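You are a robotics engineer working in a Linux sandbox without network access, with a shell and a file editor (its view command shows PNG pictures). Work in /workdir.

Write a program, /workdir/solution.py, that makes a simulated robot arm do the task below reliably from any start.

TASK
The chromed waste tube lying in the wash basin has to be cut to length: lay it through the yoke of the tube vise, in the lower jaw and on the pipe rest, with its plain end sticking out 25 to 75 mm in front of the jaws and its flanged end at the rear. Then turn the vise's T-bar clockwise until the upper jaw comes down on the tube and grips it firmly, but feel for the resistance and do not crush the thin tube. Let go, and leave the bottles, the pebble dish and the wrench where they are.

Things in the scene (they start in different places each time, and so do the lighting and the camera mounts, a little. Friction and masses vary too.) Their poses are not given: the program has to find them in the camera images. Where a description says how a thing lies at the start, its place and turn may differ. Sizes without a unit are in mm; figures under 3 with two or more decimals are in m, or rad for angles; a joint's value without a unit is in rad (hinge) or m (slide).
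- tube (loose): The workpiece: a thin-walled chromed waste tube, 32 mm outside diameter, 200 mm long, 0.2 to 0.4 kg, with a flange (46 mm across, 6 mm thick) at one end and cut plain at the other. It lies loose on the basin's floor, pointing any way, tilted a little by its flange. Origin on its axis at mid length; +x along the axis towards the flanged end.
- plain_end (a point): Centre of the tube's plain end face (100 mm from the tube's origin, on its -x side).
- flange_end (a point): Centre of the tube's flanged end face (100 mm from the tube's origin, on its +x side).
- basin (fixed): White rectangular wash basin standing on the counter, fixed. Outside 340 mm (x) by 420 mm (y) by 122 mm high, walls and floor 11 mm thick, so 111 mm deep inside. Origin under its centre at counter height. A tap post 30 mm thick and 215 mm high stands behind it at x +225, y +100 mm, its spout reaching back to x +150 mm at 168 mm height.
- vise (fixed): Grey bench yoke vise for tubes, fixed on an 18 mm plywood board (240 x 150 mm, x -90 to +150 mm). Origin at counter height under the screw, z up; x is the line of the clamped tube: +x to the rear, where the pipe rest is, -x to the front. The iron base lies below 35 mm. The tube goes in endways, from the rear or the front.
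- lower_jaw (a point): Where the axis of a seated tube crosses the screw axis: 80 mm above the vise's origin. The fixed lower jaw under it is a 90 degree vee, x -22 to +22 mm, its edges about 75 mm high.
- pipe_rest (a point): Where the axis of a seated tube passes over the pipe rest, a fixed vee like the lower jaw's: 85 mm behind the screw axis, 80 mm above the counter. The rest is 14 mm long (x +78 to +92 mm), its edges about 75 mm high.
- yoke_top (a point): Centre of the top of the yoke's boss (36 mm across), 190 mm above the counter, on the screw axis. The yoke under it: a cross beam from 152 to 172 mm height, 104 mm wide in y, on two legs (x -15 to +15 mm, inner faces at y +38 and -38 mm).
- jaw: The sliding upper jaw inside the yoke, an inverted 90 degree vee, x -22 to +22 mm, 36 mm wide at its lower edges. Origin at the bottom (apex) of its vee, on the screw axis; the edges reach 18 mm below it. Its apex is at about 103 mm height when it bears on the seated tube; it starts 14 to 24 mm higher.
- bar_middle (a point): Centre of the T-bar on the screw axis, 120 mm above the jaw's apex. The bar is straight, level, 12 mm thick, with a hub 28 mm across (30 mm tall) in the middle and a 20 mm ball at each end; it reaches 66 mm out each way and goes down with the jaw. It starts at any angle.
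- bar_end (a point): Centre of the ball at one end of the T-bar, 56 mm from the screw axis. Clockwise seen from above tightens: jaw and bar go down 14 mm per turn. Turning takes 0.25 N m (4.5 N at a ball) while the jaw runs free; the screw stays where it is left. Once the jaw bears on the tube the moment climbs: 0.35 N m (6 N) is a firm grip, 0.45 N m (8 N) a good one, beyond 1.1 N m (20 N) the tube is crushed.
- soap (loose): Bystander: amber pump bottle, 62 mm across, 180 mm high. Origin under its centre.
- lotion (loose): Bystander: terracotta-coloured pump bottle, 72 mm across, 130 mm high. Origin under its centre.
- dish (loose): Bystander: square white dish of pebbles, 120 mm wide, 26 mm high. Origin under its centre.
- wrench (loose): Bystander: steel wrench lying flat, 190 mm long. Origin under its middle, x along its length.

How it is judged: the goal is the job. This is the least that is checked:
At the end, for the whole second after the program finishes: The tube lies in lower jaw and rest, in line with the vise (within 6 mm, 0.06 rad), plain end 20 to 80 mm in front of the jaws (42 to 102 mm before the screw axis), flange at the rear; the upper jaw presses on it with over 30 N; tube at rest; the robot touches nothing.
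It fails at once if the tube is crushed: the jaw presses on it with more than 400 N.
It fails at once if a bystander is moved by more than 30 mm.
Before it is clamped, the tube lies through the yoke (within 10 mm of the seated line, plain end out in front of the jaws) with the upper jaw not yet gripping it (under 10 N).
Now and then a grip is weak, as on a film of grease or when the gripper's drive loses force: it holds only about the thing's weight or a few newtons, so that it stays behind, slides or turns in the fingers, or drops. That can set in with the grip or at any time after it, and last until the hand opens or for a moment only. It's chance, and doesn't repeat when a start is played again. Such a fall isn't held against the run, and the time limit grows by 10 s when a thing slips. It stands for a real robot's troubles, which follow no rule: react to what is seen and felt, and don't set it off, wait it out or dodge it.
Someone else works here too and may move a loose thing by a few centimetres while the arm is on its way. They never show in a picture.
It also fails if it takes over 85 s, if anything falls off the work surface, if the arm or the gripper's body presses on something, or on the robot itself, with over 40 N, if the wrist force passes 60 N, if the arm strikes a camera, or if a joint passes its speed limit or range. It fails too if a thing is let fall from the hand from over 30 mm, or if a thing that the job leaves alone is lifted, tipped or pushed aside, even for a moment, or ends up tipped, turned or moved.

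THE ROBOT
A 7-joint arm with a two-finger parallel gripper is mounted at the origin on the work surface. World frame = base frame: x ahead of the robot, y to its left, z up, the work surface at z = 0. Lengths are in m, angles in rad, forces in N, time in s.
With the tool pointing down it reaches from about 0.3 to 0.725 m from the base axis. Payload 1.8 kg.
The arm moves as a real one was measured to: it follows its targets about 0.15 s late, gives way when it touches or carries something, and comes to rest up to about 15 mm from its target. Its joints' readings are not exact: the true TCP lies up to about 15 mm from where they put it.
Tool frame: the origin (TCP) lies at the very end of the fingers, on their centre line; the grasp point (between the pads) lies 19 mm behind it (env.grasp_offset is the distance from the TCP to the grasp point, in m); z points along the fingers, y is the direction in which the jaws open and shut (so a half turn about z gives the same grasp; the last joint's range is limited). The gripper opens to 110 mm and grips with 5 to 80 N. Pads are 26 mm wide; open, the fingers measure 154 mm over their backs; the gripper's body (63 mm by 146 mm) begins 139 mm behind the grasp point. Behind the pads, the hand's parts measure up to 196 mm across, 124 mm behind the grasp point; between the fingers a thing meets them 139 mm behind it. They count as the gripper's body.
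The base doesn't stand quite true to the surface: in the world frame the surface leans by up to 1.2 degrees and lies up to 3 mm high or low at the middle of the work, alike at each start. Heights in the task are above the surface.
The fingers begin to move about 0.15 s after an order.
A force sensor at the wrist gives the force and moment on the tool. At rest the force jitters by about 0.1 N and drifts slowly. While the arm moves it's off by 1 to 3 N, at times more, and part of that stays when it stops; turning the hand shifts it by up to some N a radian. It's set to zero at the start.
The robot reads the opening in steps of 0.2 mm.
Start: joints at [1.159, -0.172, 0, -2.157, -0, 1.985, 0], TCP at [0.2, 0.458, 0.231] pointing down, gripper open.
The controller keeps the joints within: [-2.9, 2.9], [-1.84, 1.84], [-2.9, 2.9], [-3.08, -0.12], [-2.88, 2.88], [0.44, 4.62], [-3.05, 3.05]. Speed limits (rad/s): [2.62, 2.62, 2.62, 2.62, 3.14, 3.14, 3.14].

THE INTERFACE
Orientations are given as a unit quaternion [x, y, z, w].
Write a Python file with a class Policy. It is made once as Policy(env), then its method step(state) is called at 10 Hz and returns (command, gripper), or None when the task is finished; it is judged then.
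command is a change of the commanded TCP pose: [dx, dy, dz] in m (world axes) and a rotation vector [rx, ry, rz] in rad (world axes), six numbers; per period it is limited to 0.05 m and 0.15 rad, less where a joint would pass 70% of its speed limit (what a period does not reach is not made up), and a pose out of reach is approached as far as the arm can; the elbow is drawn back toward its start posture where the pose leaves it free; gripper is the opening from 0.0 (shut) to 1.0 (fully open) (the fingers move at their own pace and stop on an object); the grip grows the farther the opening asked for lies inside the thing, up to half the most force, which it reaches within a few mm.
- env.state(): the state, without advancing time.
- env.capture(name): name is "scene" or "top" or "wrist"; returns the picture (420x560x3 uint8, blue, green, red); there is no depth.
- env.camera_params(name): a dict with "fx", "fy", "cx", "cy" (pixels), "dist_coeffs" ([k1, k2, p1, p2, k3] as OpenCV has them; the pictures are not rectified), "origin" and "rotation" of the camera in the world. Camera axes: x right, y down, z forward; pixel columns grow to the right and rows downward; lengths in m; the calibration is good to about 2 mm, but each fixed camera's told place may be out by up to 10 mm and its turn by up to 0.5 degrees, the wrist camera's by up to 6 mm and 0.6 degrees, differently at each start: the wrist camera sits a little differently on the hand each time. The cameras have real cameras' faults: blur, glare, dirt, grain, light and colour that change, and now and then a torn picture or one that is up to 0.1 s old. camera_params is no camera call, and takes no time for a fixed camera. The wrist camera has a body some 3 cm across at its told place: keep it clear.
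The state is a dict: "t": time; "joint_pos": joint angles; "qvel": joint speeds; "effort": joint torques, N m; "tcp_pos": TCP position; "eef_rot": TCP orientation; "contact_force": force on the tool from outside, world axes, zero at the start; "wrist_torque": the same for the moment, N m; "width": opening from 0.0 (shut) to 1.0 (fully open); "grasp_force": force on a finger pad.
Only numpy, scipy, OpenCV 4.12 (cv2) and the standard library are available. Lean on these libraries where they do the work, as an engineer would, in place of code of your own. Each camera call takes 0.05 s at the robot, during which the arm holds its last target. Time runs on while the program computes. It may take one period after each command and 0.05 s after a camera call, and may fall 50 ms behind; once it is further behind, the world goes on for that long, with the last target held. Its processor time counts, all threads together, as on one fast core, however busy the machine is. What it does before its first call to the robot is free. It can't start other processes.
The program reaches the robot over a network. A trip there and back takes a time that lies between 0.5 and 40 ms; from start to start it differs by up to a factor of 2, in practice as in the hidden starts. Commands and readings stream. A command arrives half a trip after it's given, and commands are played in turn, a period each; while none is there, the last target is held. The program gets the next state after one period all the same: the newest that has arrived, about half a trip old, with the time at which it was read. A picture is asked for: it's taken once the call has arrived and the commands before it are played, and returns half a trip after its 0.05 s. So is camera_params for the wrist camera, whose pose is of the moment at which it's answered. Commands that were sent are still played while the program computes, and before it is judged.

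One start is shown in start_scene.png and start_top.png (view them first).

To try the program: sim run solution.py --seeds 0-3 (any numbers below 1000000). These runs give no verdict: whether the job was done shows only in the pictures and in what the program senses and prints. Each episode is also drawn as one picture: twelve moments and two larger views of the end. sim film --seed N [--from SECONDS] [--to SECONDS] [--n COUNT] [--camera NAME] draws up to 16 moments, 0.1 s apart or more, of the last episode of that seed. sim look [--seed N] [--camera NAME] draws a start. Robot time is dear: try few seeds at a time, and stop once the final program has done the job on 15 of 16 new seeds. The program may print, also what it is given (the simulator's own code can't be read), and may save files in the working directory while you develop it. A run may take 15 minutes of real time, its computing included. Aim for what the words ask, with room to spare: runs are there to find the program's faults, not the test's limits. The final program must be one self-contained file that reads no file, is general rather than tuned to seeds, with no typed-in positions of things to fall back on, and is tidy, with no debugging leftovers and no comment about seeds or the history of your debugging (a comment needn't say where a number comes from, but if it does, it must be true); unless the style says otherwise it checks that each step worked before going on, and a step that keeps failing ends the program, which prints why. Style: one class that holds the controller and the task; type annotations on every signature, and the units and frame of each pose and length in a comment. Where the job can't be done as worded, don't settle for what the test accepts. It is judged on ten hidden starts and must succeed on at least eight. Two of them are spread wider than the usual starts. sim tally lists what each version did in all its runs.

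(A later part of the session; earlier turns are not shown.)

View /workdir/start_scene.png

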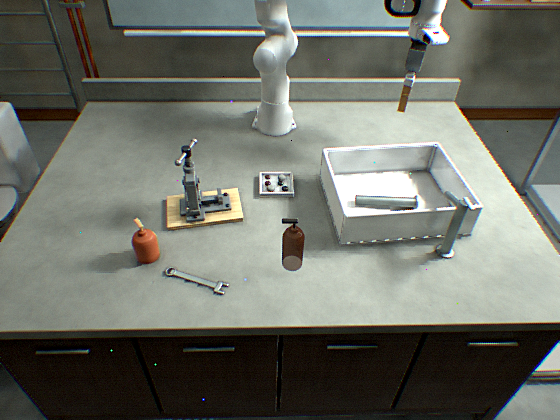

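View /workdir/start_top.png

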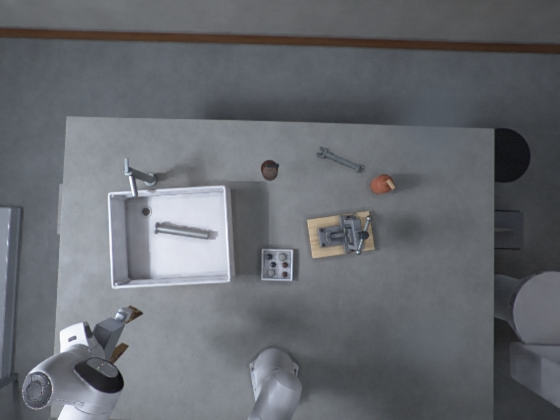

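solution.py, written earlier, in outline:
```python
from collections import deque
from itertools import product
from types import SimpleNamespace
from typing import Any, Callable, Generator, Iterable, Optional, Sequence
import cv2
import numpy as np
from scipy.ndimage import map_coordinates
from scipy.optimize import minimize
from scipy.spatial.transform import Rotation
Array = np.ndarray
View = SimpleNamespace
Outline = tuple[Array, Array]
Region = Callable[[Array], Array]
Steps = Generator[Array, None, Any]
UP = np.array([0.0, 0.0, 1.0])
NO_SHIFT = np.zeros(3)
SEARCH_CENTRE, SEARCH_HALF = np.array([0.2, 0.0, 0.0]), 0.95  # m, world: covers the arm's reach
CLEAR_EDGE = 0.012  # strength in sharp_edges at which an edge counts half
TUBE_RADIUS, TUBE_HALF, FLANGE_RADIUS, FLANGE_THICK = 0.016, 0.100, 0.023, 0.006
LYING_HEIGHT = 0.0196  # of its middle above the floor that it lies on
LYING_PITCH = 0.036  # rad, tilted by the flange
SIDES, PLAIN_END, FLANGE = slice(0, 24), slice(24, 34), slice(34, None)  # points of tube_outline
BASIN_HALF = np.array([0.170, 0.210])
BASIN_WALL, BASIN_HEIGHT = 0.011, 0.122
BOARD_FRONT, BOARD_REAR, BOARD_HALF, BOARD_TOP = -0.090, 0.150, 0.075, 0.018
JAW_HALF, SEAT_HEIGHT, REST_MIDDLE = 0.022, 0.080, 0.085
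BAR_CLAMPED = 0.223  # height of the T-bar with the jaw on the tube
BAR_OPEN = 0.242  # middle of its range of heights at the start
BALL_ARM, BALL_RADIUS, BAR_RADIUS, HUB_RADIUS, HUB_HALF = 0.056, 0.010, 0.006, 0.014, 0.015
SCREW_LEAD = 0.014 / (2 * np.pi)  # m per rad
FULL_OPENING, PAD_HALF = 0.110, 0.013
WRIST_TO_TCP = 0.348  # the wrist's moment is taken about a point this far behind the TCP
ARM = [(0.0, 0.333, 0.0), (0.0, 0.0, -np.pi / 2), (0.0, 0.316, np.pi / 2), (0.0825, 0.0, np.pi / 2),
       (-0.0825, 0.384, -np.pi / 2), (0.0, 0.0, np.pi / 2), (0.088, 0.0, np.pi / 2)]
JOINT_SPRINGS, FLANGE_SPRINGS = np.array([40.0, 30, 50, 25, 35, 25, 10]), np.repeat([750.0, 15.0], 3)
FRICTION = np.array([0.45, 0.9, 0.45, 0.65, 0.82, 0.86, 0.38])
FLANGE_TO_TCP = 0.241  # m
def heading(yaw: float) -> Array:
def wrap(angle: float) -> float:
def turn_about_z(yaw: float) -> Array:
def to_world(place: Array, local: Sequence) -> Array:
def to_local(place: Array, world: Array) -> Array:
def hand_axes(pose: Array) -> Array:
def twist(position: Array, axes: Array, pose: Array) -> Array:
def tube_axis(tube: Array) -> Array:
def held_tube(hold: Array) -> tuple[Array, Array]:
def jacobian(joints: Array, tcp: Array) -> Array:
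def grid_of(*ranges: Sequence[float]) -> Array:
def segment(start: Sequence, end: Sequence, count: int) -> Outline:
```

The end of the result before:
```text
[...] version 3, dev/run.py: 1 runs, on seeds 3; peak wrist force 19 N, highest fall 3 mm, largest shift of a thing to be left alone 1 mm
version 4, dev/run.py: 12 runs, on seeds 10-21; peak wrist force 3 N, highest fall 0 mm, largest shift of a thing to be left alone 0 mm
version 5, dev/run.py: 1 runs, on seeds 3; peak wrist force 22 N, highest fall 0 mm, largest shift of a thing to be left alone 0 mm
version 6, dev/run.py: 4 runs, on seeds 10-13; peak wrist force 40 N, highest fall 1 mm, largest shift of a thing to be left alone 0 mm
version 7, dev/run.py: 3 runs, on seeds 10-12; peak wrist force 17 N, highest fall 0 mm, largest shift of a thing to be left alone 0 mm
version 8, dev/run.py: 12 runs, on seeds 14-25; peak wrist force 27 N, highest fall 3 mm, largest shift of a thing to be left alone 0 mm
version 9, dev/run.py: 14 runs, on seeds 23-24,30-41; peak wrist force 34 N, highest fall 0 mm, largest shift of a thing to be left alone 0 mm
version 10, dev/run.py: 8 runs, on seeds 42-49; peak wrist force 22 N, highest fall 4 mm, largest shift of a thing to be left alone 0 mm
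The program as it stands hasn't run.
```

```bash
cd /workdir && cat -n solution.py | sed -n '653,895p'
```

```bash
cd /workdir && for s in 42 45 47 48; do awk "/^seed $s:/{p=1;print;next} /^seed/{p=0} p" dev/o4.txt | cut -c1-170; done
```

```text
   653	    def _screw_moment(self, bar: Array, load: Array) -> float:
   654	        """Moment (N m) with which the T-bar at a place resists, from its load (as in wrench) on the tool."""
   655	        wrist = self.tcp - WRIST_TO_TCP * self.axes[:, 2]
   656	        # The sideways force is read from its moment on the long fingers, which is the quieter signal.
   657	        force = np.array([-load[4], load[3], 0.0]) / (wrist[2] - self.tcp[2] - self.CRANK_DEPTH)
   658	        return np.cross(wrist - bar[:3], force)[2] + load[5]
   659	
   660	    # ------------------------------------------------------------ motion
   661	
   662	    def _learn_trim(self, pose: Array) -> None:
   663	        """Update the trim for a step to a hand pose: make up for what the arm falls short, and for friction."""
   664	        jac = jacobian(self.state["joint_pos"], self.tcp)
   665	        flange_jac = jacobian(self.state["joint_pos"], self.tcp - FLANGE_TO_TCP * self.axes[:, 2])
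   666	        give = np.linalg.inv(np.diag(JOINT_SPRINGS) + flange_jac.T * FLANGE_SPRINGS @ flange_jac)  # rad per N m
   667	        due = 0.7 * self.trail[0] + 0.3 * self.trail[1]  # the arm follows 1.7 periods late
   668	        error = twist(self.tcp, self.axes, due)
   669	        stride = twist(self.pose[:3], hand_axes(self.pose), pose)
   670	        travel = np.abs(self.trail[2] - self.trail[0])
   671	        gain = 0.3 / (1 + np.linalg.norm(travel[:3]) / 0.03 + travel[3] / 0.15)
   672	        limit = np.repeat([0.025, 0.06], 3)
   673	        self.shortfall = np.clip(self.shortfall + gain * error, -limit, limit)
   674	        # Each joint is urged the way that it is to move, or, while it sticks, the way that it lags.
   675	        joint_error, joint_stride = np.array([error, stride]) @ np.linalg.pinv(jac, 0.02).T
   676	        stuck = np.abs(self.state["qvel"]) < 0.005
   677	        urge = (4 * joint_stride + 2 * gain * stuck * joint_error) / np.diag(give)
   678	        self.urge = np.clip(self.urge + urge, -FRICTION, FRICTION)
   679	        self.trim = self.shortfall + jac @ give @ self.urge
   680	
   681	    def _target(self, pose: Array) -> Array:
   682	        """The command (m and rad, world) that takes the arm's target to a hand pose plus the trim."""
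   683	        self.pose = pose
   684	        self.trail.append(pose)
   685	        turn = Rotation.from_rotvec(self.trim[3:]) * Rotation.from_matrix(hand_axes(pose))
   686	        command = np.r_[pose[:3] + self.trim[:3] - self.sent[0], (turn * self.sent[1].inv()).as_rotvec()]
   687	        command /= max(1.0, np.linalg.norm(command[:3]) / 0.049, np.linalg.norm(command[3:]) / 0.149)
   688	        self.sent = (self.sent[0] + command[:3], Rotation.from_rotvec(command[3:]) * self.sent[1])
   689	        return command
   690	
   691	    def _command(self, pose: Array, learn: bool = True) -> Steps:
   692	        """Aim at a hand pose for one period, and watch for a knock or a lost tube."""
   693	        if learn:
   694	            self._learn_trim(pose)
   695	        yield self._target(pose)
   696	        if self.hold is not None and self.state["width"] * FULL_OPENING < 0.02:
   697	            self.lost_at, self.hold = self.tcp + self.axes @ held_tube(self.hold)[0], None
   698	            raise RuntimeError("the tube has slipped out of the fingers")
   699	        if np.linalg.norm(self.force) > self.force_limit:
   700	            raise RuntimeError(f"the hand met {np.linalg.norm(self.force):.0f} N")
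   701	
   702	    def _aim_at(self, pose: Array) -> None:
   703	        """Forget the move under way and take a hand pose as the one wanted."""
   704	        self.pose = pose
   705	        self.trail.extend([pose] * 3)
   706	
   707	    def _wait(self, seconds: float) -> Steps:
   708	        """Hold the arm's target as it is."""
   709	        for _ in range(round(seconds / self.PERIOD)):
   710	            yield from self._command(self.pose, learn=False)
   711	
   712	    def _settle(self, tolerance: float, patience: float = 1.2) -> Steps:
   713	        """Hold until the TCP is still and within a tolerance (m) of its pose, for `patience` s at most."""
   714	        for _ in range(round(patience / self.PERIOD)):
   715	            before = self.tcp
   716	            yield from self._command(self.pose)
   717	            if np.linalg.norm(self.tcp - self.pose[:3]) < tolerance and np.linalg.norm(self.tcp - before) < 0.001:
   718	                return
   719	
   720	    def _move(self, *poses: Array, speed: float = 0.28, stop: Optional[Callable[[], bool]] = None) -> Steps:
   721	        """Move smoothly by way of hand poses at a speed in m/s; returns whether `stop` cut it short."""
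   722	        knots = np.array([self.pose, *poses])
   723	        legs = np.diff(knots, axis=0)
   724	        seconds = np.maximum(np.linalg.norm(legs[:, :3], axis=1) / speed,
   725	                             np.abs(legs[:, 3:] / (1.35, 0.6, 0.6)).max(axis=1))  # rad/s
   726	        times = np.r_[0.0, np.cumsum(seconds + 1e-6)]
   727	        ramp = np.hanning(7 if speed > 0.1 else 4)[1:-1]
   728	        ticks = np.arange(2 - len(ramp), np.ceil(times[-1] / self.PERIOD) + len(ramp)) * self.PERIOD
   729	        path = np.column_stack([np.convolve(np.interp(ticks, times, column), ramp / ramp.sum(), "valid")
   730	                                for column in knots.T])
   731	        for pose in path:
   732	            yield from self._command(pose)
   733	            if stop is not None and stop():
   734	                return True
   735	        return False
   736	
   737	    def _feel(self, pose: Array, speed: float, limit: float) -> Steps:
   738	        """Move straight to a hand pose at a speed in m/s, but stop at `limit` N; returns whether it did."""
   739	        direction = pose[:3] - self.pose[:3]
   740	        direction /= np.linalg.norm(direction) + 1e-9
   741	        free = np.mean(self.forces, axis=0)
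   742	        touched = yield from self._move(pose, speed=speed, stop=lambda: (free - self.force) @ direction > limit)
   743	        if touched:
   744	            self._aim_at(self._shifted(direction * ((self.tcp - self.pose[:3]) @ direction)))
   745	        return touched
   746	
   747	    def _set_opening(self, opening: float) -> Steps:
   748	        """Ask for an opening (m) and wait until the fingers have stopped."""
   749	        self.opening = opening
   750	        yield from self._wait(0.3)
   751	        for _ in range(20):
   752	            before = self.state["width"]
   753	            yield from self._wait(self.PERIOD)
   754	            if abs(self.state["width"] - before) * FULL_OPENING < 0.0005:
   755	                return
   756	
   757	    def _shifted(self, shift: Array) -> Array:
   758	        """The hand pose wanted now, moved by a shift (m, world)."""
   759	        return self.pose + np.r_[shift, 0.0, 0.0, 0.0]
   760	
   761	    def _raised(self, height: float) -> Array:
   762	        """The hand pose wanted now, raised to at least a height (m, world)."""
   763	        return self._shifted(max(0.0, height - self.pose[2]) * UP)
   764	
   765	    @staticmethod
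   766	    def _hand_pose(position: Array, yaw: float, lean: float = 0.0, roll: float = 0.0) -> Array:
   767	        """Hand pose at a position (m, world), with the yaw (rad) kept within the last joint's range."""
   768	        bearing = np.arctan2(position[1], position[0])
   769	        return np.r_[position, bearing + np.clip(wrap(yaw - bearing), -2.96, 2.96), lean, roll]
   770	
   771	    def _hand_at_vise(self, x: float, z: float) -> Array:
   772	        """Upright hand pose facing the vise's front, with the TCP at (x, 0, z) m in the vise frame."""
   773	        return self._hand_pose(to_world(self.vise, [x, 0.0, z]), self.vise[3] + np.pi)
   774	
   775	    def _tube_at_vise(self, x: float, y: float, z: float) -> Array:
   776	        """Hand pose that holds the tube level and in line with the vise, its middle at (x, y, z) m in that frame."""
   777	        pose = self._hand_pose(to_world(self.vise, [x, y, z]), self.vise[3] + np.pi, self.hold[2])
   778	        pose[:3] -= hand_axes(pose) @ held_tube(self.hold)[0]
   779	        return pose
   780	
   781	    def _grip_pose(self, tube: Array) -> Array:
   782	        """Hand pose for gripping the tube at a tube pose, leant or rolled as far as things around it ask."""
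   783	        points = obstacles(self.basin, self.vise)
   784	        options = []
   785	        for extra, roll in product((0.0, 0.12, 0.24), (0.0, -0.12, 0.12, -0.24, 0.24, -0.36, 0.36)):
   786	            lean = np.clip(self.GRIP[2] - tube[4] + extra, -0.3, 0.6)
   787	            pose = self._hand_pose(tube[:3] + self.GRIP[0] * tube_axis(tube), tube[3] + np.pi, lean, roll)
   788	            pose[:3] += self.GRIP[1] * hand_axes(pose)[:, 2]
   789	            options.append((pose, min(clearance(pose, self.OPENING, points), 0.018) - 0.015 * (extra + abs(roll))))
   790	        return best_of(options)[0]
   791	
   792	    @staticmethod
   793	    def _drawn_back(pose: Array, distance: float) -> Array:
   794	        """A hand pose drawn back along the fingers by a distance in m."""
   795	        return pose - np.r_[distance * hand_axes(pose)[:, 2], 0.0, 0.0, 0.0]
   796	
   797	    # ------------------------------------------------------------ task
   798	
   799	    def _run(self) -> Steps:
   800	        """The whole job."""
   801	        self._aim_at(np.r_[self.tcp, np.arctan2(self.axes[1, 0], self.axes[0, 0]), 0.0, 0.0])
   802	        self.sent = (self.tcp, Rotation.from_matrix(self.axes))
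   803	        for job, tries in ((self._survey, 4), (self._load_vise, 5), (self._clamp, 3)):
   804	            for _ in range(tries):
   805	                try:
   806	                    yield from job()
   807	                    break
   808	                except RuntimeError as trouble:
   809	                    self._report(trouble)
   810	                    yield from self._recover()
   811	            else:
   812	                self._report(f"giving up: {job.__name__.strip('_')} went wrong {tries} times, for the reasons above.")
   813	                return
   814	
   815	    def _survey(self) -> Steps:
   816	        """Find basin and vise in the fixed cameras, and set the wrist camera's place by the fingertips."""
   817	        views = [self._look("top"), self._look("scene")]
   818	        self.basin, basin_match = find_basin(views)
   819	        self.vise, vise_match = find_vise(views)
   820	        self.camera_shift = np.zeros(3)
   821	        view = self._look("wrist")
   822	        self.camera = ((view.origin - self.tcp) @ self.axes, self.axes.T @ view.axes)
   823	        shift, finger_match = find_fingers(self._in_tool_frame(view), self.state["width"] * FULL_OPENING)
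   824	        self.camera_shift = -shift
   825	        yield from self._wait(self.PERIOD)
   826	        if basin_match < 0.25 or vise_match < 0.12:
   827	            raise RuntimeError("the basin or the vise is not to be seen")
   828	        if finger_match < 0.06 or np.abs(shift).max() > 0.012:
   829	            raise RuntimeError("the wrist camera does not show the fingertips")
   830	
   831	    def _load_vise(self) -> Steps:
   832	        """Fetch the tube and leave it in the vise, sticking out as asked."""
   833	        if self.hold is not None:
   834	            yield from self._put_down()
   835	        tube, self.laid = self.laid, None
   836	        if tube is None:
   837	            tube = yield from self._search()
   838	        yield from self._pick(tube)
   839	        yield from self._carry()
   840	        flange = yield from self._thread()
   841	        yield from self._push(flange)
   842	
   843	    def _floor_under(self, point: Array) -> Array:
   844	        """The spot (m, world) on the basin's floor or the counter under a world point."""
   845	        return np.append(point[:2], BASIN_WALL if inside_basin(self.basin, 0.0)(point) else 0.0)
   846	
   847	    def _search(self) -> Steps:
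   848	        """Look down on the basin, and on where the tube was lost; returns the tube pose."""
   849	        in_basin = inside_basin(self.basin, 0.01)
   850	        spots = [(self._floor_under(self.basin[:3]), in_basin)]
   851	        if self.lost_at is not None:
   852	            near_basin = inside_basin(self.basin, -0.03)
   853	            outside = (self.lost_at * (1, 1, 0), lambda points: within_reach(points) & ~near_basin(points))
   854	            spots.insert(int(near_basin(self.lost_at)), outside)
   855	        fits = []
   856	        for aside in (0.0, 0.06):  # a second round from another side gets past glare and dirt
   857	            for spot, allowed in spots:
   858	                yaw = np.arctan2(spot[1], spot[0]) if self.lost_at is None else self.pose[3]
   859	                above = self._hand_pose(spot - 0.075 * heading(yaw) + aside * heading(yaw + np.pi / 2), yaw)
   860	                above[2] = 0.26 if self.lost_at is None else self.SAFE_HEIGHT
   861	                yield from self._move(above)
   862	                yield from self._settle(0.02)
   863	                fits.append(find_tube(self._look("wrist"), spot, 0.2, allowed, self.lost_at is not None))
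   864	                if fits[-1][1] > 0.3 + 0.06 * (self.lost_at is not None):
   865	                    return fits[-1][0]
   866	        tube, match = best_of(fits)
   867	        if match < 0.22:
   868	            raise RuntimeError("the tube is not to be seen")
   869	        return tube
   870	
   871	    def _pick(self, tube: Array) -> Steps:
   872	        """Take a close look at the tube near a tube pose, and grip it."""
   873	        self.opening = self.OPENING
   874	        for _ in range(3):
   875	            grip = self._grip_pose(tube)
   876	            high = self._drawn_back(grip, 0.14)
   877	            route = [self._drawn_back(grip, 0.07)]
   878	            if np.linalg.norm(grip[:2] - self.pose[:2]) > 0.06 or abs(grip[3] - self.pose[3]) > 0.3:
   879	                level = self.pose[2] if not inside_basin(self.basin, 0.0)(grip[:3]) else min(self.pose[2], 0.25)
   880	                route = [self._raised(high[2]), np.r_[high[:2], max(level, high[2]), high[3:]], high] + route
   881	            yield from self._move(*route)
   882	            yield from self._settle(0.006)
   883	            tube, match = find_tube(self._look("wrist"), self._floor_under(tube[:3]), 0.07, around(tube, 0.08),
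   884	                                    self.lost_at is not None)
   885	            if match < 0.27:
   886	                raise RuntimeError("the tube is not where it seemed to be")
   887	            seen_from, grip = grip, self._grip_pose(tube)
   888	            if np.linalg.norm(grip[:2] - seen_from[:2]) < 0.025 and abs(grip[3] - seen_from[3]) < 0.2:
   889	                break
   890	        else:
   891	            raise RuntimeError("the tube is somewhere else at each look")
   892	        if clearance(grip, self.OPENING, obstacles(self.basin, self.vise)) < -0.005:
   893	            raise RuntimeError("there is no room for the hand where the tube lies")
   894	        if self.lost_at is None:  # the counter's height as the arm reads it
   895	            self.vise[2] = tube[2] - LYING_HEIGHT - BASIN_WALL
```

```text
seed 42: ran (77.63 s, 8.38 s of it while the program computed)
  peaks (forces smoothed over 0.04 s; joint_speed as a share of its limit): {'wrist_N': 17.38, 'joint_speed': 0.5}
  printed:
       # 0.000 find_basin [ 0.491   0.3433  0.     -0.0153] 0.597
       # 0.000 fit_board [ 0.5139 -0.2662  0.      1.6808] 0.316
       # 0.000 fit_board [ 0.5073 -0.2644  0.      1.6674] 0.412
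       # 0.000 find_vise [ 0.5073 -0.2644  0.      1.6674] 0.652
       # 0.825 find_fingers [ 0.0011 -0.0023 -0.0008] 0.227
    INJECT {'delay': 8.210982577533997, 'width': np.float64(0.04), 'dur': np.float64(99.0), 't0': None, 'done': False}
       # 2.783 find_tube [0.4809 0.3387 0.0401 2.6518 0.036 ] 0.318
       # 5.625 find_tube [0.4765 0.3414 0.0398 2.6654 0.036 ] 0.482
       # 7.200 feel False err [0.0005 0.0002 0.0021] [-0.2 -1.1 -1.4] 
       # 7.858 find_held_tube [0.045  0.013  0.1064] 0.415
       # 9.008 find_held_tube [0.0445 0.013  0.1064] 0.272
       # 11.767 fit_board [ 0.5164 -0.2651  0.0152  1.6654] 0.656
       # 11.767 find_held_tube [0.044  0.013  0.1064] 0.373
       # 13.475 fit_board [ 0.5172 -0.2626  0.012   1.6656] 0.843
       # 13.475 find_held_tube [0.0435 0.013  0.1064] 0.310
       # 14.975 feel True err [0.0001 0.0006 0.0171] [-1.6 -0.3 -0.6] [ 0.1436 -0.0002  0.077 ]
    INJECT on at 16.1 [0.175 0.003 0.079]
    16.6 s: the tube has slipped out of the fingers
       # 19.933 find_tube [ 0.5022 -0.13    0.0762  1.6687 -0.4583] 0.404
       # 23.033 find_tube [ 0.5445 -0.219   0.0027 -1.5488  0.0921] 0.253
    23.0 s: the tube is not where it seemed to be
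       # 28.000 find_tube [ 0.4048  0.1029  0.0258 -1.1622  0.0556] 0.275
       # 31.700 find_tube [0.3664 0.5608 0.0224 2.1293 0.0957] 0.274
       # 35.125 find_tube [ 0.4927 -0.1322  0.0278  1.6047 -0.2492] 0.355
       # 38.908 find_tube [0.4782 0.453  0.0798 3.0677 0.2811] 0.233
       # 43.142 find_tube [ 0.5032 -0.1223  0.0696  1.6729 -0.4466] 0.330
       # 45.658 feel False err [0.0003 0.0009 0.0021] [-0.8 -2.   0.4] 
       # 46.317 find_held_tube [0.046  0.013  0.1034] 0.322
       # 47.967 find_held_tube [0.0455 0.013  0.1034] 0.313
       # 49.125 fit_board [ 0.5172 -0.2657  0.0165  1.6626] 0.635
       # 49.125 find_held_tube [0.0455 0.013  0.1034] 0.388
       # 50.833 fit_board [ 0.5172 -0.2632  0.0123  1.6663] 0.832
       # 50.833 find_held_tube [0.045  0.013  0.1034] 0.319
       # 52.333 feel True err [0.0001 0.     0.0182] [-1.2 -0.6 -0.4] [0.143  0.     0.0782]
       # 55.133 feel False err [ 0.0008  0.0038 -0.0001] [-0.9 -0.9 -2.9] [ 0.0738 -0.0011  0.0919]
       # 56.133 feel True err [0.0001 0.0003 0.0029] [-1.2 -0.7 -0.2] [ 0.0703 -0.0002  0.0789]
       # 56.183 find_held_tube [0.0535 0.013  0.1034] 0.268
       # 57.583 feel False err [ 0.0005 -0.0105  0.0003] [-0.7 -0.7 -0.5] 
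       # 59.383 feel False err [ 0.0001  0.0027 -0.0001] [-0.8  0.1  0.2] 
       # 62.142 fit_board [ 0.5169 -0.2706  0.0106  1.6676] 0.716
       # 62.142 find_seated_tube 0.047 0.320
    62.1 s: the tube lies in the vise, 47 mm out
       # 62.283 find_bar [ 0.5157 -0.2647  0.2422  1.8973] 0.369
       # 62.283 find_bar [ 0.5161 -0.2646  0.2522  1.9017] 0.439
       # 65.142 feel False err [-0.0015 -0.0004  0.0033] [-1.4 -0.7 -1.1] 
       # 75.800 find_bar [ 0.5158 -0.2655  0.2322  0.0732] 0.385
       # 75.800 find_bar [ 0.5153 -0.2668  0.2366  0.1058] 0.354
    75.8 s: clamped with 0.53 N m, T-bar at 222 mm
       # /workdir/dev/d/run_1799216144963.pk
seed 45: ran (72.08 s, 4.31 s of it while the program computed)
  peaks (forces smoothed over 0.04 s; joint_speed as a share of its limit): {'wrist_N': 18.95, 'joint_speed': 0.5}
  printed:
       # 0.000 find_basin [ 0.5689  0.3276  0.     -0.1413] 0.428
       # 0.000 fit_board [ 0.5484 -0.2948  0.      1.7489] 0.288
       # 0.000 fit_board [ 0.5232 -0.2895  0.      1.7543] 0.088
       # 0.000 find_vise [ 0.5484 -0.2948  0.      1.7489] 0.372
       # 0.800 find_fingers [-0.0019  0.0002  0.0021] 0.223
    INJECT {'delay': 5.359354766642349, 'width': np.float64(0.0285), 'dur': np.float64(0.4), 't0': None, 'done': False}
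       # 3.350 find_tube [ 0.5878  0.3434  0.024  -1.1793  0.036 ] 0.284
       # 5.042 find_tube [ 0.5922  0.3442  0.0208 -1.1247  0.036 ] 0.273
       # 8.142 find_tube [0.5858 0.3488 0.0378 1.9701 0.036 ] 0.463
       # 12.367 find_tube [0.5822 0.3506 0.0399 1.9803 0.036 ] 0.417
       # 13.933 feel False err [-0.0025  0.0012  0.0018] [-2.1 -1.4 -0.7] 
       # 15.192 find_held_tube [0.047  0.0143 0.1029] 0.378
       # 16.342 find_held_tube [0.0465 0.0143 0.1029] 0.538
       # 19.500 fit_board [ 0.5426 -0.2924  0.0173  1.7242] 0.708
       # 19.500 find_held_tube [0.046  0.0143 0.1029] 0.393
    INJECT on at 20.6 [0.195 0.002 0.12 ]
       # 21.200 fit_board [ 0.5438 -0.2892  0.0137  1.725 ] 0.733
       # 21.200 find_held_tube [0.046  0.0143 0.1029] 0.296
       # 23.300 feel False err [-0.0006 -0.0004  0.0023] [-1.9 -0.4 -0.9] [0.1427 0.0008 0.0623]
    23.3 s: the tube does not meet the pipe rest where it should
       # 30.000 feel True err [-0.      0.0004  0.0134] [-4.5 -2.7  9.3] [ 0.6071 -0.1196  0.0391]
       # 30.200 feel False err [0.0009 0.0002 0.0051] [-2.3 -0.8  1.6] [ 0.6071 -0.1204  0.0398]
       # 30.400 feel False err [ 0.001  -0.      0.0095] [-2.4 -0.8  2.6] [ 0.6071 -0.1203  0.0396]
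       # 30.600 feel False err [ 0.0009 -0.0001  0.0136] [-2.7 -1.3  8.6] [ 0.6071 -0.1202  0.0392]
       # 32.858 find_tube [0.5688 0.329  0.0407 1.7073 0.036 ] 0.498
       # 34.333 feel False err [ 0.0007 -0.0003  0.0024] [-2.2 -1.6 -0.7] 
       # 34.983 find_held_tube [0.0465 0.0125 0.1048] 0.350
       # 36.133 find_held_tube [0.0455 0.0125 0.1048] 0.503
       # 39.192 fit_board [ 0.5425 -0.2923  0.0174  1.7246] 0.664
       # 39.192 find_held_tube [0.0455 0.0125 0.1048] 0.425
       # 40.892 fit_board [ 0.5438 -0.2896  0.0136  1.7247] 0.731
       # 40.892 find_held_tube [0.045  0.0125 0.1048] 0.322
       # 42.392 feel True err [0.0007 0.001  0.0169] [-1.1 -1.1  0.2] [ 0.1438 -0.0007  0.0768]
       # 45.292 feel False err [ 0.0005  0.0012 -0.0002] [-2.2 -1.8 -1.6] [ 0.0707 -0.0007  0.0918]
       # 46.192 feel True err [0.0011 0.0004 0.0042] [-2.5 -0.5  2.6] [ 0.0697 -0.0012  0.0802]
       # 46.250 find_held_tube [0.0465 0.0125 0.1048] 0.220
       # 47.750 feel False err [ 0.0004 -0.0071  0.0004] [-1.9 -0.1 -0.5] 
       # 49.650 feel False err [-0.0002  0.0041  0.    ] [-1.4 -0.3  1.3] 
       # 52.400 fit_board [ 0.5415 -0.2959  0.0104  1.7115] 0.630
       # 52.400 find_seated_tube 0.047 0.207
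    52.4 s: the tube lies in the vise, 47 mm out
       # 52.533 find_bar [ 0.5414 -0.29    0.2328  1.5886] 0.223
       # 52.533 find_bar [ 0.5429 -0.291   0.2532  1.6038] 0.229
       # 54.233 find_bar [ 0.5428 -0.2887  0.2372  1.5815] 0.257
       # 54.233 find_bar [ 0.5443 -0.2916  0.2488  1.5949] 0.232
       # 55.942 find_bar [ 0.542  -0.2913  0.2396  1.5858] 0.273
       # 55.942 find_bar [ 0.541  -0.293   0.2496  1.6288] 0.282
       # 58.608 feel False err [0.0002 0.001  0.0033] [-2.7 -1.2 -1. ] 
       # 70.267 find_bar [ 0.5436 -0.2918  0.2342  0.1216] 0.364
       # 70.267 find_bar [ 0.5436 -0.2918  0.2341  0.1212] 0.364
    70.3 s: clamped with 0.59 N m, T-bar at 224 mm
       # /workdir/dev/d/run_1799216141452.pk
seed 47: ran (73.93 s, 2.29 s of it while the program computed)
  peaks (forces smoothed over 0.04 s; joint_speed as a share of its limit): {'wrist_N': 22.15, 'joint_speed': 0.6}
  printed:
       # 0.000 find_basin [0.6127 0.3611 0.     0.1043] 0.651
       # 0.000 fit_board [ 0.5583 -0.2076  0.      1.3539] 0.245
       # 0.000 fit_board [ 0.5555 -0.2258  0.      1.3593] 0.692
       # 0.000 find_vise [ 0.5555 -0.2258  0.      1.3593] 0.602
       # 0.742 find_fingers [0.003 0.    0.004] 0.211
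    INJECT {'delay': 5.313947490244859, 'width': np.float64(0.029), 'dur': np.float64(99.0), 't0': None, 'done': False}
       # 3.400 find_tube [0.6151 0.3267 0.0368 1.9171 0.036 ] 0.421
       # 7.058 find_tube [0.612  0.333  0.0387 1.9186 0.036 ] 0.506
       # 8.625 feel False err [-0.0003  0.0014  0.0025] [-0.2  1.9 -0.5] 
       # 9.275 find_held_tube [0.0475 0.0124 0.1032] 0.317
       # 10.433 find_held_tube [0.0465 0.0124 0.1032] 0.494
       # 13.292 fit_board [ 0.5509 -0.2198  0.015   1.3276] 0.666
       # 13.292 find_held_tube [0.0455 0.0124 0.1032] 0.311
    INJECT on at 14.5 [0.196 0.002 0.096]
       # 15.000 fit_board [ 0.5518 -0.2185  0.0111  1.3256] 0.884
       # 15.000 find_held_tube [0.0445 0.0124 0.1032] 0.306
       # 16.700 feel True err [0.0006 0.001  0.013 ] [ 0.6  2.2 -0.9] [ 0.1441 -0.0002  0.073 ]
       # 18.400 feel True err [0.0132 0.0502 0.0013] [ 1.6  9.9 -2.6] [ 0.1204 -0.0006  0.093 ]
       # 18.850 find_held_tube [0.045  0.0124 0.1032] 0.290
       # 20.650 feel True err [0.0136 0.0494 0.0012] [ 1.6  8.7 -2.6] [ 0.1197 -0.0014  0.097 ]
       # 21.208 find_held_tube [0.04   0.0124 0.1032] 0.301
       # 21.267 find_held_tube [0.045  0.0124 0.1032] 0.295
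       # 23.067 feel True err [0.0136 0.0509 0.0004] [ 1.1  8.6 -1.9] [ 0.121  -0.0009  0.0878]
       # 23.517 find_held_tube [0.045  0.0124 0.1032] 0.387
       # 25.417 feel True err [0.0141 0.0501 0.0014] [ 3.1 10.1 -2.2] [0.1203 0.0026 0.0926]
       # 25.875 find_held_tube [0.0455 0.0124 0.1032] 0.331
       # 27.575 feel True err [0.014  0.0507 0.0005] [ 0.2  8.4 -2.2] [ 0.1211 -0.0055  0.0925]
       # 28.033 find_held_tube [0.045  0.0124 0.1032] 0.329
    28.0 s: the tube will not go through the yoke
       # 34.333 feel False err [0.028  0.0126 0.0098] [ 0.5  4.3 -2.8] [0.597  0.0575 0.0435]
       # 37.483 find_tube [0.6454 0.3746 0.0392 1.3159 0.036 ] 0.448
       # 38.950 feel False err [ 0.0106  0.0021 -0.0011] [-0.5  2.  -1.6] 
       # 40.208 find_held_tube [0.0455 0.0136 0.1157] 0.352
       # 41.367 find_held_tube [0.044  0.0136 0.1157] 0.385
       # 44.325 fit_board [ 0.5502 -0.2189  0.0147  1.3265] 0.654
       # 44.325 find_held_tube [0.043  0.0136 0.1157] 0.337
       # 46.525 fit_board [ 0.5507 -0.2181  0.0113  1.3236] 0.864
       # 46.525 find_held_tube [0.043  0.0136 0.1157] 0.345
       # 48.125 feel True err [ 0.0024 -0.      0.0156] [ 1.7  2.5 -0.3] [ 0.1436 -0.0023  0.0757]
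       # 50.925 feel False err [ 0.0009  0.0038 -0.    ] [-0.1  2.3 -4.4] [0.0744 0.0001 0.0919]
       # 51.725 feel True err [ 0.0005 -0.0006  0.0078] [ 1.8  2.5 -0.8] [ 0.0701 -0.0009  0.0839]
       # 51.783 find_held_tube [0.044  0.0136 0.1157] 0.249
       # 53.283 feel False err [-0.0058 -0.0089  0.0024] [0.2 1.5 0.3] 
       # 55.183 feel False err [ 0.0015  0.0051 -0.0004] [ 0.   2.7 -0.6] 
       # 58.142 fit_board [ 0.5515 -0.2235  0.007   1.3288] 0.635
       # 58.142 find_seated_tube 0.048 0.325
    58.1 s: the tube lies in the vise, 48 mm out
       # 58.267 find_bar [ 0.552  -0.2208  0.2439  1.9682] 0.435
       # 58.267 find_bar [ 0.5524 -0.2206  0.2534  1.9687] 0.493
       # 61.050 feel False err [-0.0008  0.0014  0.0036] [-0.7  2.   0. ] 
       # 72.108 find_bar [ 0.5531 -0.2217  0.2336  2.8348] 0.454
       # 72.108 find_bar [ 0.5532 -0.2217  0.2342  2.8354] 0.454
    72.1 s: clamped with 0.73 N m, T-bar at 227 mm
       # /workdir/dev/d/run_1799216170814.pk
seed 48: ran (46.86 s, 2.49 s of it while the program computed)
  peaks (forces smoothed over 0.04 s; joint_speed as a share of its limit): {'wrist_N': 15.73, 'joint_speed': 0.47}
  printed:
       # 0.000 find_basin [ 0.5306  0.2893  0.     -0.0383] 0.650
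       # 0.000 fit_board [ 0.5448 -0.2799  0.      1.6739] 0.408
       # 0.000 fit_board [ 0.5358 -0.2841  0.      1.6758] 0.611
       # 0.000 find_vise [ 0.5358 -0.2841  0.      1.6758] 0.438
       # 0.792 find_fingers [ 0.0069 -0.0036  0.0022] 0.205
    INJECT {'delay': 10.683628772151447, 'width': np.float64(0.04), 'dur': np.float64(0.4), 't0': None, 'done': False}
       # 3.350 find_tube [0.555  0.2508 0.0306 0.4852 0.036 ] 0.304
       # 7.975 find_tube [ 0.5435  0.267   0.0394 -2.6646  0.036 ] 0.480
       # 12.300 find_tube [ 0.5448  0.2654  0.0416 -2.66    0.036 ] 0.482
       # 13.883 feel False err [ 0.0003 -0.0007  0.002 ] [ 0.3 -0.3 -0.4] 
       # 14.542 find_held_tube [0.0455 0.0133 0.1078] 0.414
       # 15.692 find_held_tube [0.045  0.0133 0.1078] 0.286
       # 17.850 fit_board [ 0.539  -0.2807  0.0158  1.6457] 0.691
       # 17.850 find_held_tube [0.045  0.0133 0.1078] 0.360
       # 19.500 fit_board [ 0.5421 -0.2761  0.0124  1.6545] 0.821
       # 19.500 find_held_tube [0.045  0.0133 0.1078] 0.415
       # 21.000 feel True err [-0.0006 -0.0007  0.018 ] [-2.7  0.5  0.2] [0.1424 0.0009 0.0781]
       # 23.800 feel False err [ 0.001   0.0034 -0.0001] [-1.9  0.7 -2.6] [ 0.0738 -0.0012  0.092 ]
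       # 24.600 feel True err [0.0007 0.0004 0.0057] [-1.9  1.2  0.4] [ 0.0708 -0.0008  0.0816]
       # 24.658 find_held_tube [0.045  0.0133 0.1078] 0.372
    INJECT on at 25.3 [ 0.114 -0.002  0.069]
       # 26.158 feel False err [-0.0001 -0.0089  0.0005] [-2.3  1.2 -0.4] 
       # 28.058 feel False err [ 0.      0.0054 -0.0001] [-1.6  2.   1.2] 
       # 30.917 fit_board [ 0.5417 -0.2839  0.0105  1.6457] 0.809
       # 30.917 find_seated_tube 0.048 0.313
    30.9 s: the tube lies in the vise, 48 mm out
       # 31.042 find_bar [ 0.5411 -0.279   0.243   2.6477] 0.449
       # 31.042 find_bar [ 0.5423 -0.2782  0.254   2.6593] 0.494
       # 33.717 feel False err [-0.0006  0.0014  0.0036] [-1.7 -0.4 -0.4] 
       # 45.075 find_bar [ 0.5425 -0.2786  0.2347  0.0707] 0.471
       # 45.075 find_bar [ 0.5425 -0.2786  0.2347  0.0699] 0.471
    45.1 s: clamped with 0.61 N m, T-bar at 224 mm
       # /workdir/dev/d/run_1799216175209.pk
```

```bash
cd /workdir && cat dev/rs.py dev/show.py; cat > dev/t20.py <<'E'
import pickle,sys,cv2,numpy as np
sys.path.insert(0,'.')
import solution as S
out=[]
for fn,kind in (('dev/d/run_1799216144963.pk','find_tube'),('dev/d/run_1799216141452.pk','find_bar')):
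    LOG,V,TXT,CALLS,M=pickle.load(open(fn,'rb'))
    cs=[c for c in CALLS if c[0]==kind]
    cs=cs[2:] if kind=='find_tube' else cs[1:7:2]
    for n,a,r,t in cs:
        v=a[0]; im=v.image.copy()
        pts=S.tube_outline(v.origin,r[0][:3],S.tube_axis(r[0]))[0] if kind=='find_tube' else S.bar_outline(v.origin,r[0])[0]
        for p in S.project(v,pts): cv2.circle(im,tuple(int(x) for x in p),1,(0,0,255),-1)
        cv2.putText(im,'%.1f %.2f'%(t,r[1]),(5,20),0,.7,(0,0,255),2); out.append(im)
while len(out)%3: out.append(out[0]*0)
cv2.imwrite('m.png',np.vstack([np.hstack(out[i:i+3]) for i in range(0,len(out),3)]))
E
python3 dev/t20.py
```

View /workdir/m.png

```text
from util import *
import re
def runs(txt):
    return {int(m[0]):m[1] for m in re.findall(r'seed (\d+): (?:ran|stopped)(?:(?!\nseed).)*?(/workdir/dev/d/run_\d+.pk)',open(txt).read(),re.S)}
def load(f):
    try: return pickle.load(open(f,'rb'))
    except FileNotFoundError: return pickle.load(open(f.replace('/d/','/old/'),'rb'))
from util import *
f=sys.argv[1] if len(sys.argv)>1 else sorted(glob.glob('/workdir/dev/d/run_*'))[-1]
L,V,T,C,M=pickle.load(open(f,"rb"))
I=[]
for x in V:
    if x[0]=='wrist':
        im=x[1].image.copy(); cv2.putText(im,'%.1f'%x[2]['t'],(5,20),0,.7,(0,255,255),2); I.append(im)
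mont(I,3)
```

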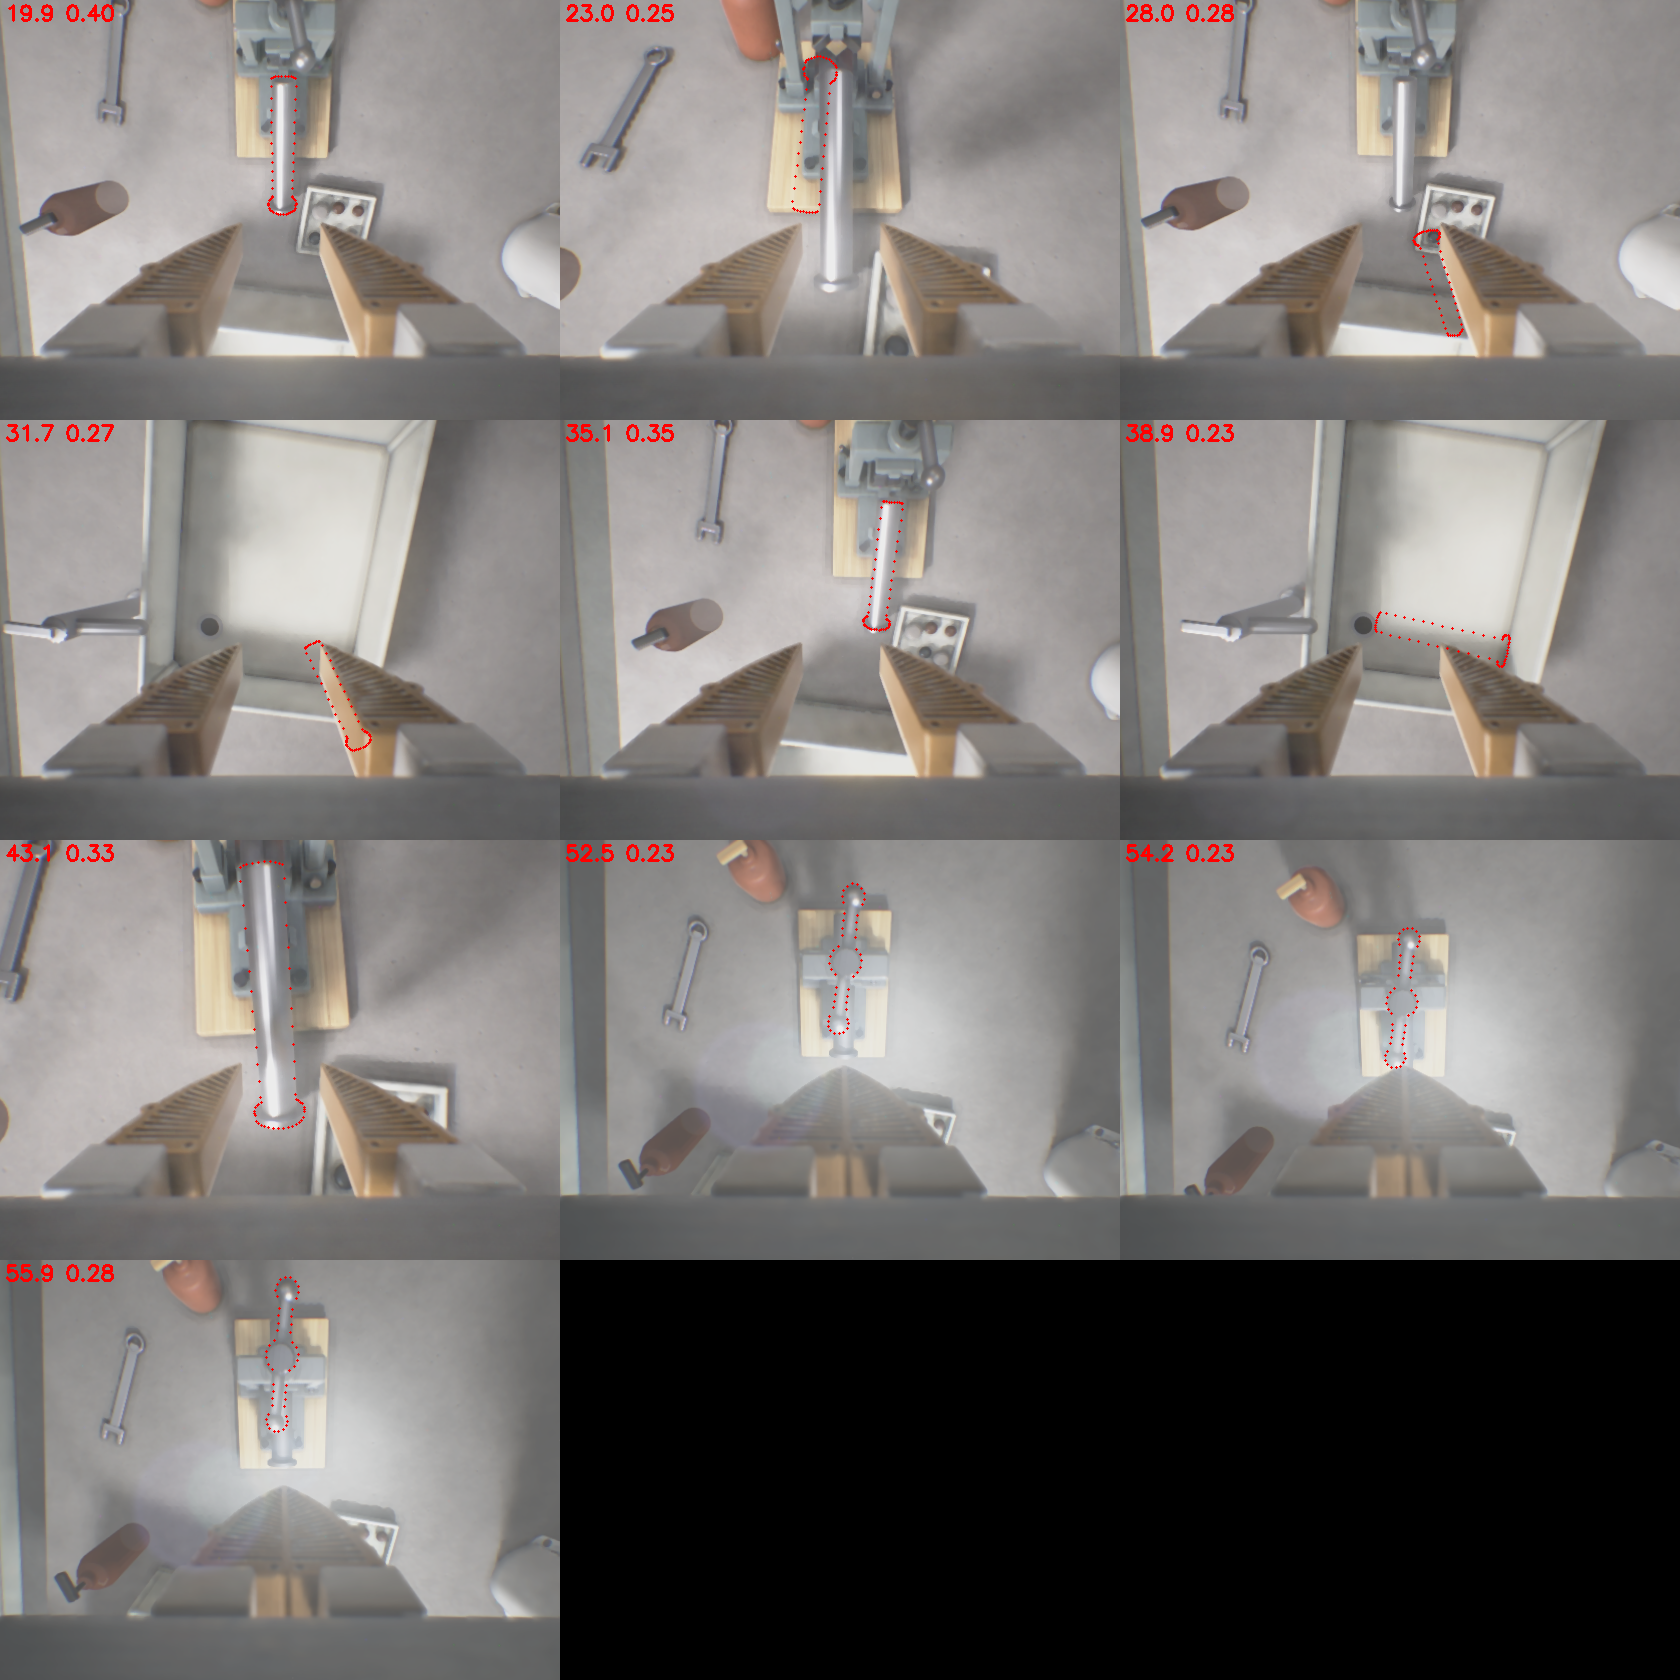

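```bash
cd /workdir && cat > dev/t21.py <<'E'
import pickle,sys,cv2,numpy as np,time
sys.path.insert(0,'.')
import solution as S
np.set_printoptions(precision=3,suppress=True,linewidth=200)
LOG,V,TXT,CALLS,M=pickle.load(open('dev/d/run_1799216144963.pk','rb'))
cs=[c for c in CALLS if c[0]=='find_tube'][2:]
true=np.array([0.5022,-0.128,0.073,1.67,-0.45])
def refit(view,e,tube):
    t=np.arange(-0.012,0.0121,0.0015); sh=S.grid_of(t,t,[-.015,0,.015])
    st=tube+np.r_[sh[S.tube_match(view,e,tube,sh).argmax()],0,0]
    return S.maximise(lambda p:S.tube_match(view,e,p),st,[0.001,0.001,0.004,0.01,0.05])
for n,a,r,t in cs:
    if t in (31.7,) or 38<t<39: continue
    v,spot,half,lean=a; e=S.sharp_edges(v); print('t',t,spot,r)
    al=S.around(true,0.08) if half<.1 else S.within_reach
    for ro in S.rough_tubes(v,spot+0.04*S.UP,half,al)[:4]:
        print('  ',ro,[S.fit_tube(v,e,ro+(0,0,0,tn),spot[2],True) for tn in (0,np.pi)])
    t0=time.time(); print('  refit',refit(v,e,cs[0][2][0]),time.time()-t0)
E
python3 dev/t21.py
cat > dev/t22.py <<'E'
import re,glob,numpy as np
b=[]
for f in glob.glob('dev/o*.txt'):
    L=[(float(m[0]),float(m[1])) for m in re.findall(r'# ([\d.]+) find_bar \[.*?\] ([\d.]+)',open(f).read())]
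    b+=[max(L[i][1],L[i+1][1]) for i in range(0,len(L)-1,2)]
print(np.sort(b))
E
python3 dev/t22.py
```

```text
t 19.9333 [ 0.507 -0.147  0.   ] (array([ 0.502, -0.13 ,  0.076,  1.669, -0.458]), np.float64(0.40357946670181694))
   [ 0.608 -0.432  0.04   1.61 ] [(array([ 0.605, -0.402,  0.09 ,  1.331, -0.769]), np.float64(0.11149785080520112)), (array([ 0.611, -0.417,  0.06 , -1.906,  0.5  ]), np.float64(0.08192168550162972))]
   [ 0.532 -0.431  0.04   1.68 ] [(array([ 0.524, -0.413,  0.053,  1.545, -0.881]), np.float64(0.09949924634367158)), (array([ 0.534, -0.39 ,  0.057, -1.459,  0.302]), np.float64(0.14391948865176307))]
   [ 0.502 -0.136  0.04   1.75 ] [(array([ 0.502, -0.13 ,  0.076,  1.669, -0.458]), np.float64(0.40357946670181694)), (array([ 0.519, -0.139,  0.056, -1.47 ,  0.125]), np.float64(0.26931197676829394))]
   [0.38  0.092 0.04  1.96 ] [(array([ 0.376,  0.091,  0.015,  2.142, -0.026]), np.float64(0.3432752330242279)), (array([ 0.387,  0.075,  0.081, -1.132, -0.537]), np.float64(0.32391943150509084))]
  refit (array([ 0.502, -0.13 ,  0.076,  1.669, -0.459]), np.float64(0.4036335849187904)) 0.018398046493530273
t 23.0333 [ 0.502 -0.13   0.   ] (array([ 0.545, -0.219,  0.003, -1.549,  0.092]), np.float64(0.2528859297252329))
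   [ 0.513 -0.177  0.04   1.68 ] [(array([ 0.534, -0.221,  0.001,  1.513,  0.026]), np.float64(0.24997245494507658)), (array([ 0.545, -0.219,  0.003, -1.549,  0.092]), np.float64(0.2528859297252329))]
   [ 0.511 -0.118  0.04   1.89 ] [(array([ 0.529, -0.13 ,  0.048,  2.05 ,  0.139]), np.float64(0.20663943915972974)), (array([ 0.533, -0.13 ,  0.024, -1.193,  0.083]), np.float64(0.2213998912098003))]
   [ 0.512 -0.129  0.04   1.33 ] [(array([ 0.489, -0.125,  0.03 ,  1.271, -0.211]), np.float64(0.21130292666680828)), (array([ 0.524, -0.144,  0.045, -2.129,  0.245]), np.float64(0.13151486302437093))]
   [ 0.463 -0.073  0.04   2.17 ] [(array([ 0.485, -0.082,  0.025,  2.174,  0.021]), np.float64(0.1434446504878026)), (array([ 0.48 , -0.083,  0.022, -1.085,  0.131]), np.float64(0.20007630940532825))]
  refit (array([ 0.506, -0.13 ,  0.064,  1.67 , -0.396]), np.float64(0.2828423926834053)) 0.024519681930541992
t 28.0 [ 0.507 -0.147  0.   ] (array([ 0.405,  0.103,  0.026, -1.162,  0.056]), np.float64(0.27527156567630945))
   [ 0.532 -0.431  0.04   1.68 ] [(array([ 0.519, -0.421,  0.036,  1.475, -0.862]), np.float64(0.0986290196891675)), (array([ 0.535, -0.387,  0.071, -1.456,  0.308]), np.float64(0.1537978042693264))]
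   [0.447 0.193 0.04  3.08 ] [(array([0.444, 0.193, 0.043, 3.086, 0.018]), np.float64(0.04708079271280196)), (array([ 0.47 ,  0.161,  0.091,  0.508, -0.32 ]), np.float64(0.21918409017078128))]
   [0.377 0.091 0.04  1.96 ] [(array([ 0.405,  0.099,  0.021,  1.937, -0.042]), np.float64(0.2730613196386658)), (array([ 0.405,  0.103,  0.026, -1.162,  0.056]), np.float64(0.27527156567630945))]
   [ 0.751 -0.275  0.04   1.33 ] [(array([ 0.754, -0.276,  0.037,  1.344,  0.081]), np.float64(0.10259971189891018)), (array([ 0.751, -0.275,  0.044,  4.47 , -0.055]), np.float64(0.04153530550279273))]
  refit (array([ 0.502, -0.13 ,  0.075,  1.665, -0.464]), np.float64(0.3970747408500691)) 0.02167677879333496
t 35.125 [ 0.507 -0.147  0.   ] (array([ 0.493, -0.132,  0.028,  1.605, -0.249]), np.float64(0.3548540803353794))
   [ 0.614 -0.431  0.04   1.61 ] [(array([ 0.599, -0.404,  0.081,  1.36 , -0.339]), np.float64(0.08890331061277734)), (array([ 0.61 , -0.411,  0.067, -1.962,  0.607]), np.float64(0.09074391675703503))]
   [ 0.499 -0.135  0.04   1.54 ] [(array([ 0.493, -0.132,  0.028,  1.605, -0.249]), np.float64(0.3548540803353794)), (array([ 0.497, -0.135,  0.039,  4.695,  0.133]), np.float64(0.18939155548073483))]
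   [0.44 0.09 0.04 2.03] [(array([0.455, 0.063, 0.062, 2.135, 0.127]), np.float64(0.28397697624687407)), (array([ 0.475,  0.089,  0.075, -1.128,  0.321]), np.float64(0.2606409053936045))]
   [ 0.474 -0.453  0.04   1.82 ] [(array([ 0.45 , -0.428,  0.069,  1.977, -0.6  ]), np.float64(0.05201682030352349)), (array([ 0.481, -0.406,  0.05 , -1.396,  1.129]), np.float64(0.1351163467772724))]
  refit (array([ 0.5  , -0.125,  0.061,  1.669, -0.462]), np.float64(0.3317822021350537)) 0.016410112380981445
t 43.1417 [ 0.493 -0.132  0.   ] (array([ 0.503, -0.122,  0.07 ,  1.673, -0.447]), np.float64(0.33035794404498753))
   [ 0.505 -0.147  0.04   1.61 ] [(array([ 0.503, -0.122,  0.07 ,  1.673, -0.447]), np.float64(0.33035794404498753)), (array([ 0.491, -0.129,  0.032, -1.625, -0.011]), np.float64(0.20591853166167437))]
   [ 0.517 -0.129  0.04   1.96 ] [(array([ 0.523, -0.126,  0.037,  2.026, -0.165]), np.float64(0.1818508251193533)), (array([ 0.532, -0.128,  0.049, -1.198, -0.239]), np.float64(0.20348408474387908))]
   [ 0.471 -0.065  0.04   2.1  ] [(array([ 0.471, -0.066,  0.062,  2.242, -0.115]), np.float64(0.1850204984101393)), (array([ 0.475, -0.073,  0.047, -1.105,  0.006]), np.float64(0.18341251343948814))]
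   [ 0.505 -0.124  0.04   1.26 ] [(array([ 0.488, -0.125,  0.052,  1.269,  0.035]), np.float64(0.15741543622798054)), (array([ 0.534, -0.147,  0.053, -1.823,  0.074]), np.float64(0.17713507741705498))]
  refit (array([ 0.504, -0.127,  0.064,  1.668, -0.462]), np.float64(0.25931808825329195)) 0.018068552017211914
[0.229 0.257 0.282 0.358 0.364 0.385 0.385 0.393 0.408 0.408 0.416 0.425
 0.425 0.427 0.433 0.437 0.439 0.439 0.44  0.45  0.452 0.454 0.455 0.461
 0.461 0.465 0.466 0.467 0.47  0.471 0.471 0.474 0.48  0.48  0.482 0.485
 0.486 0.488 0.488 0.492 0.493 0.494 0.495 0.495 0.497 0.507 0.508 0.511
 0.512 0.513 0.514 0.517 0.518 0.519 0.521 0.521 0.526 0.529 0.529 0.542
 0.547 0.548 0.556 0.556 0.558 0.566 0.612 0.614 0.624]
```

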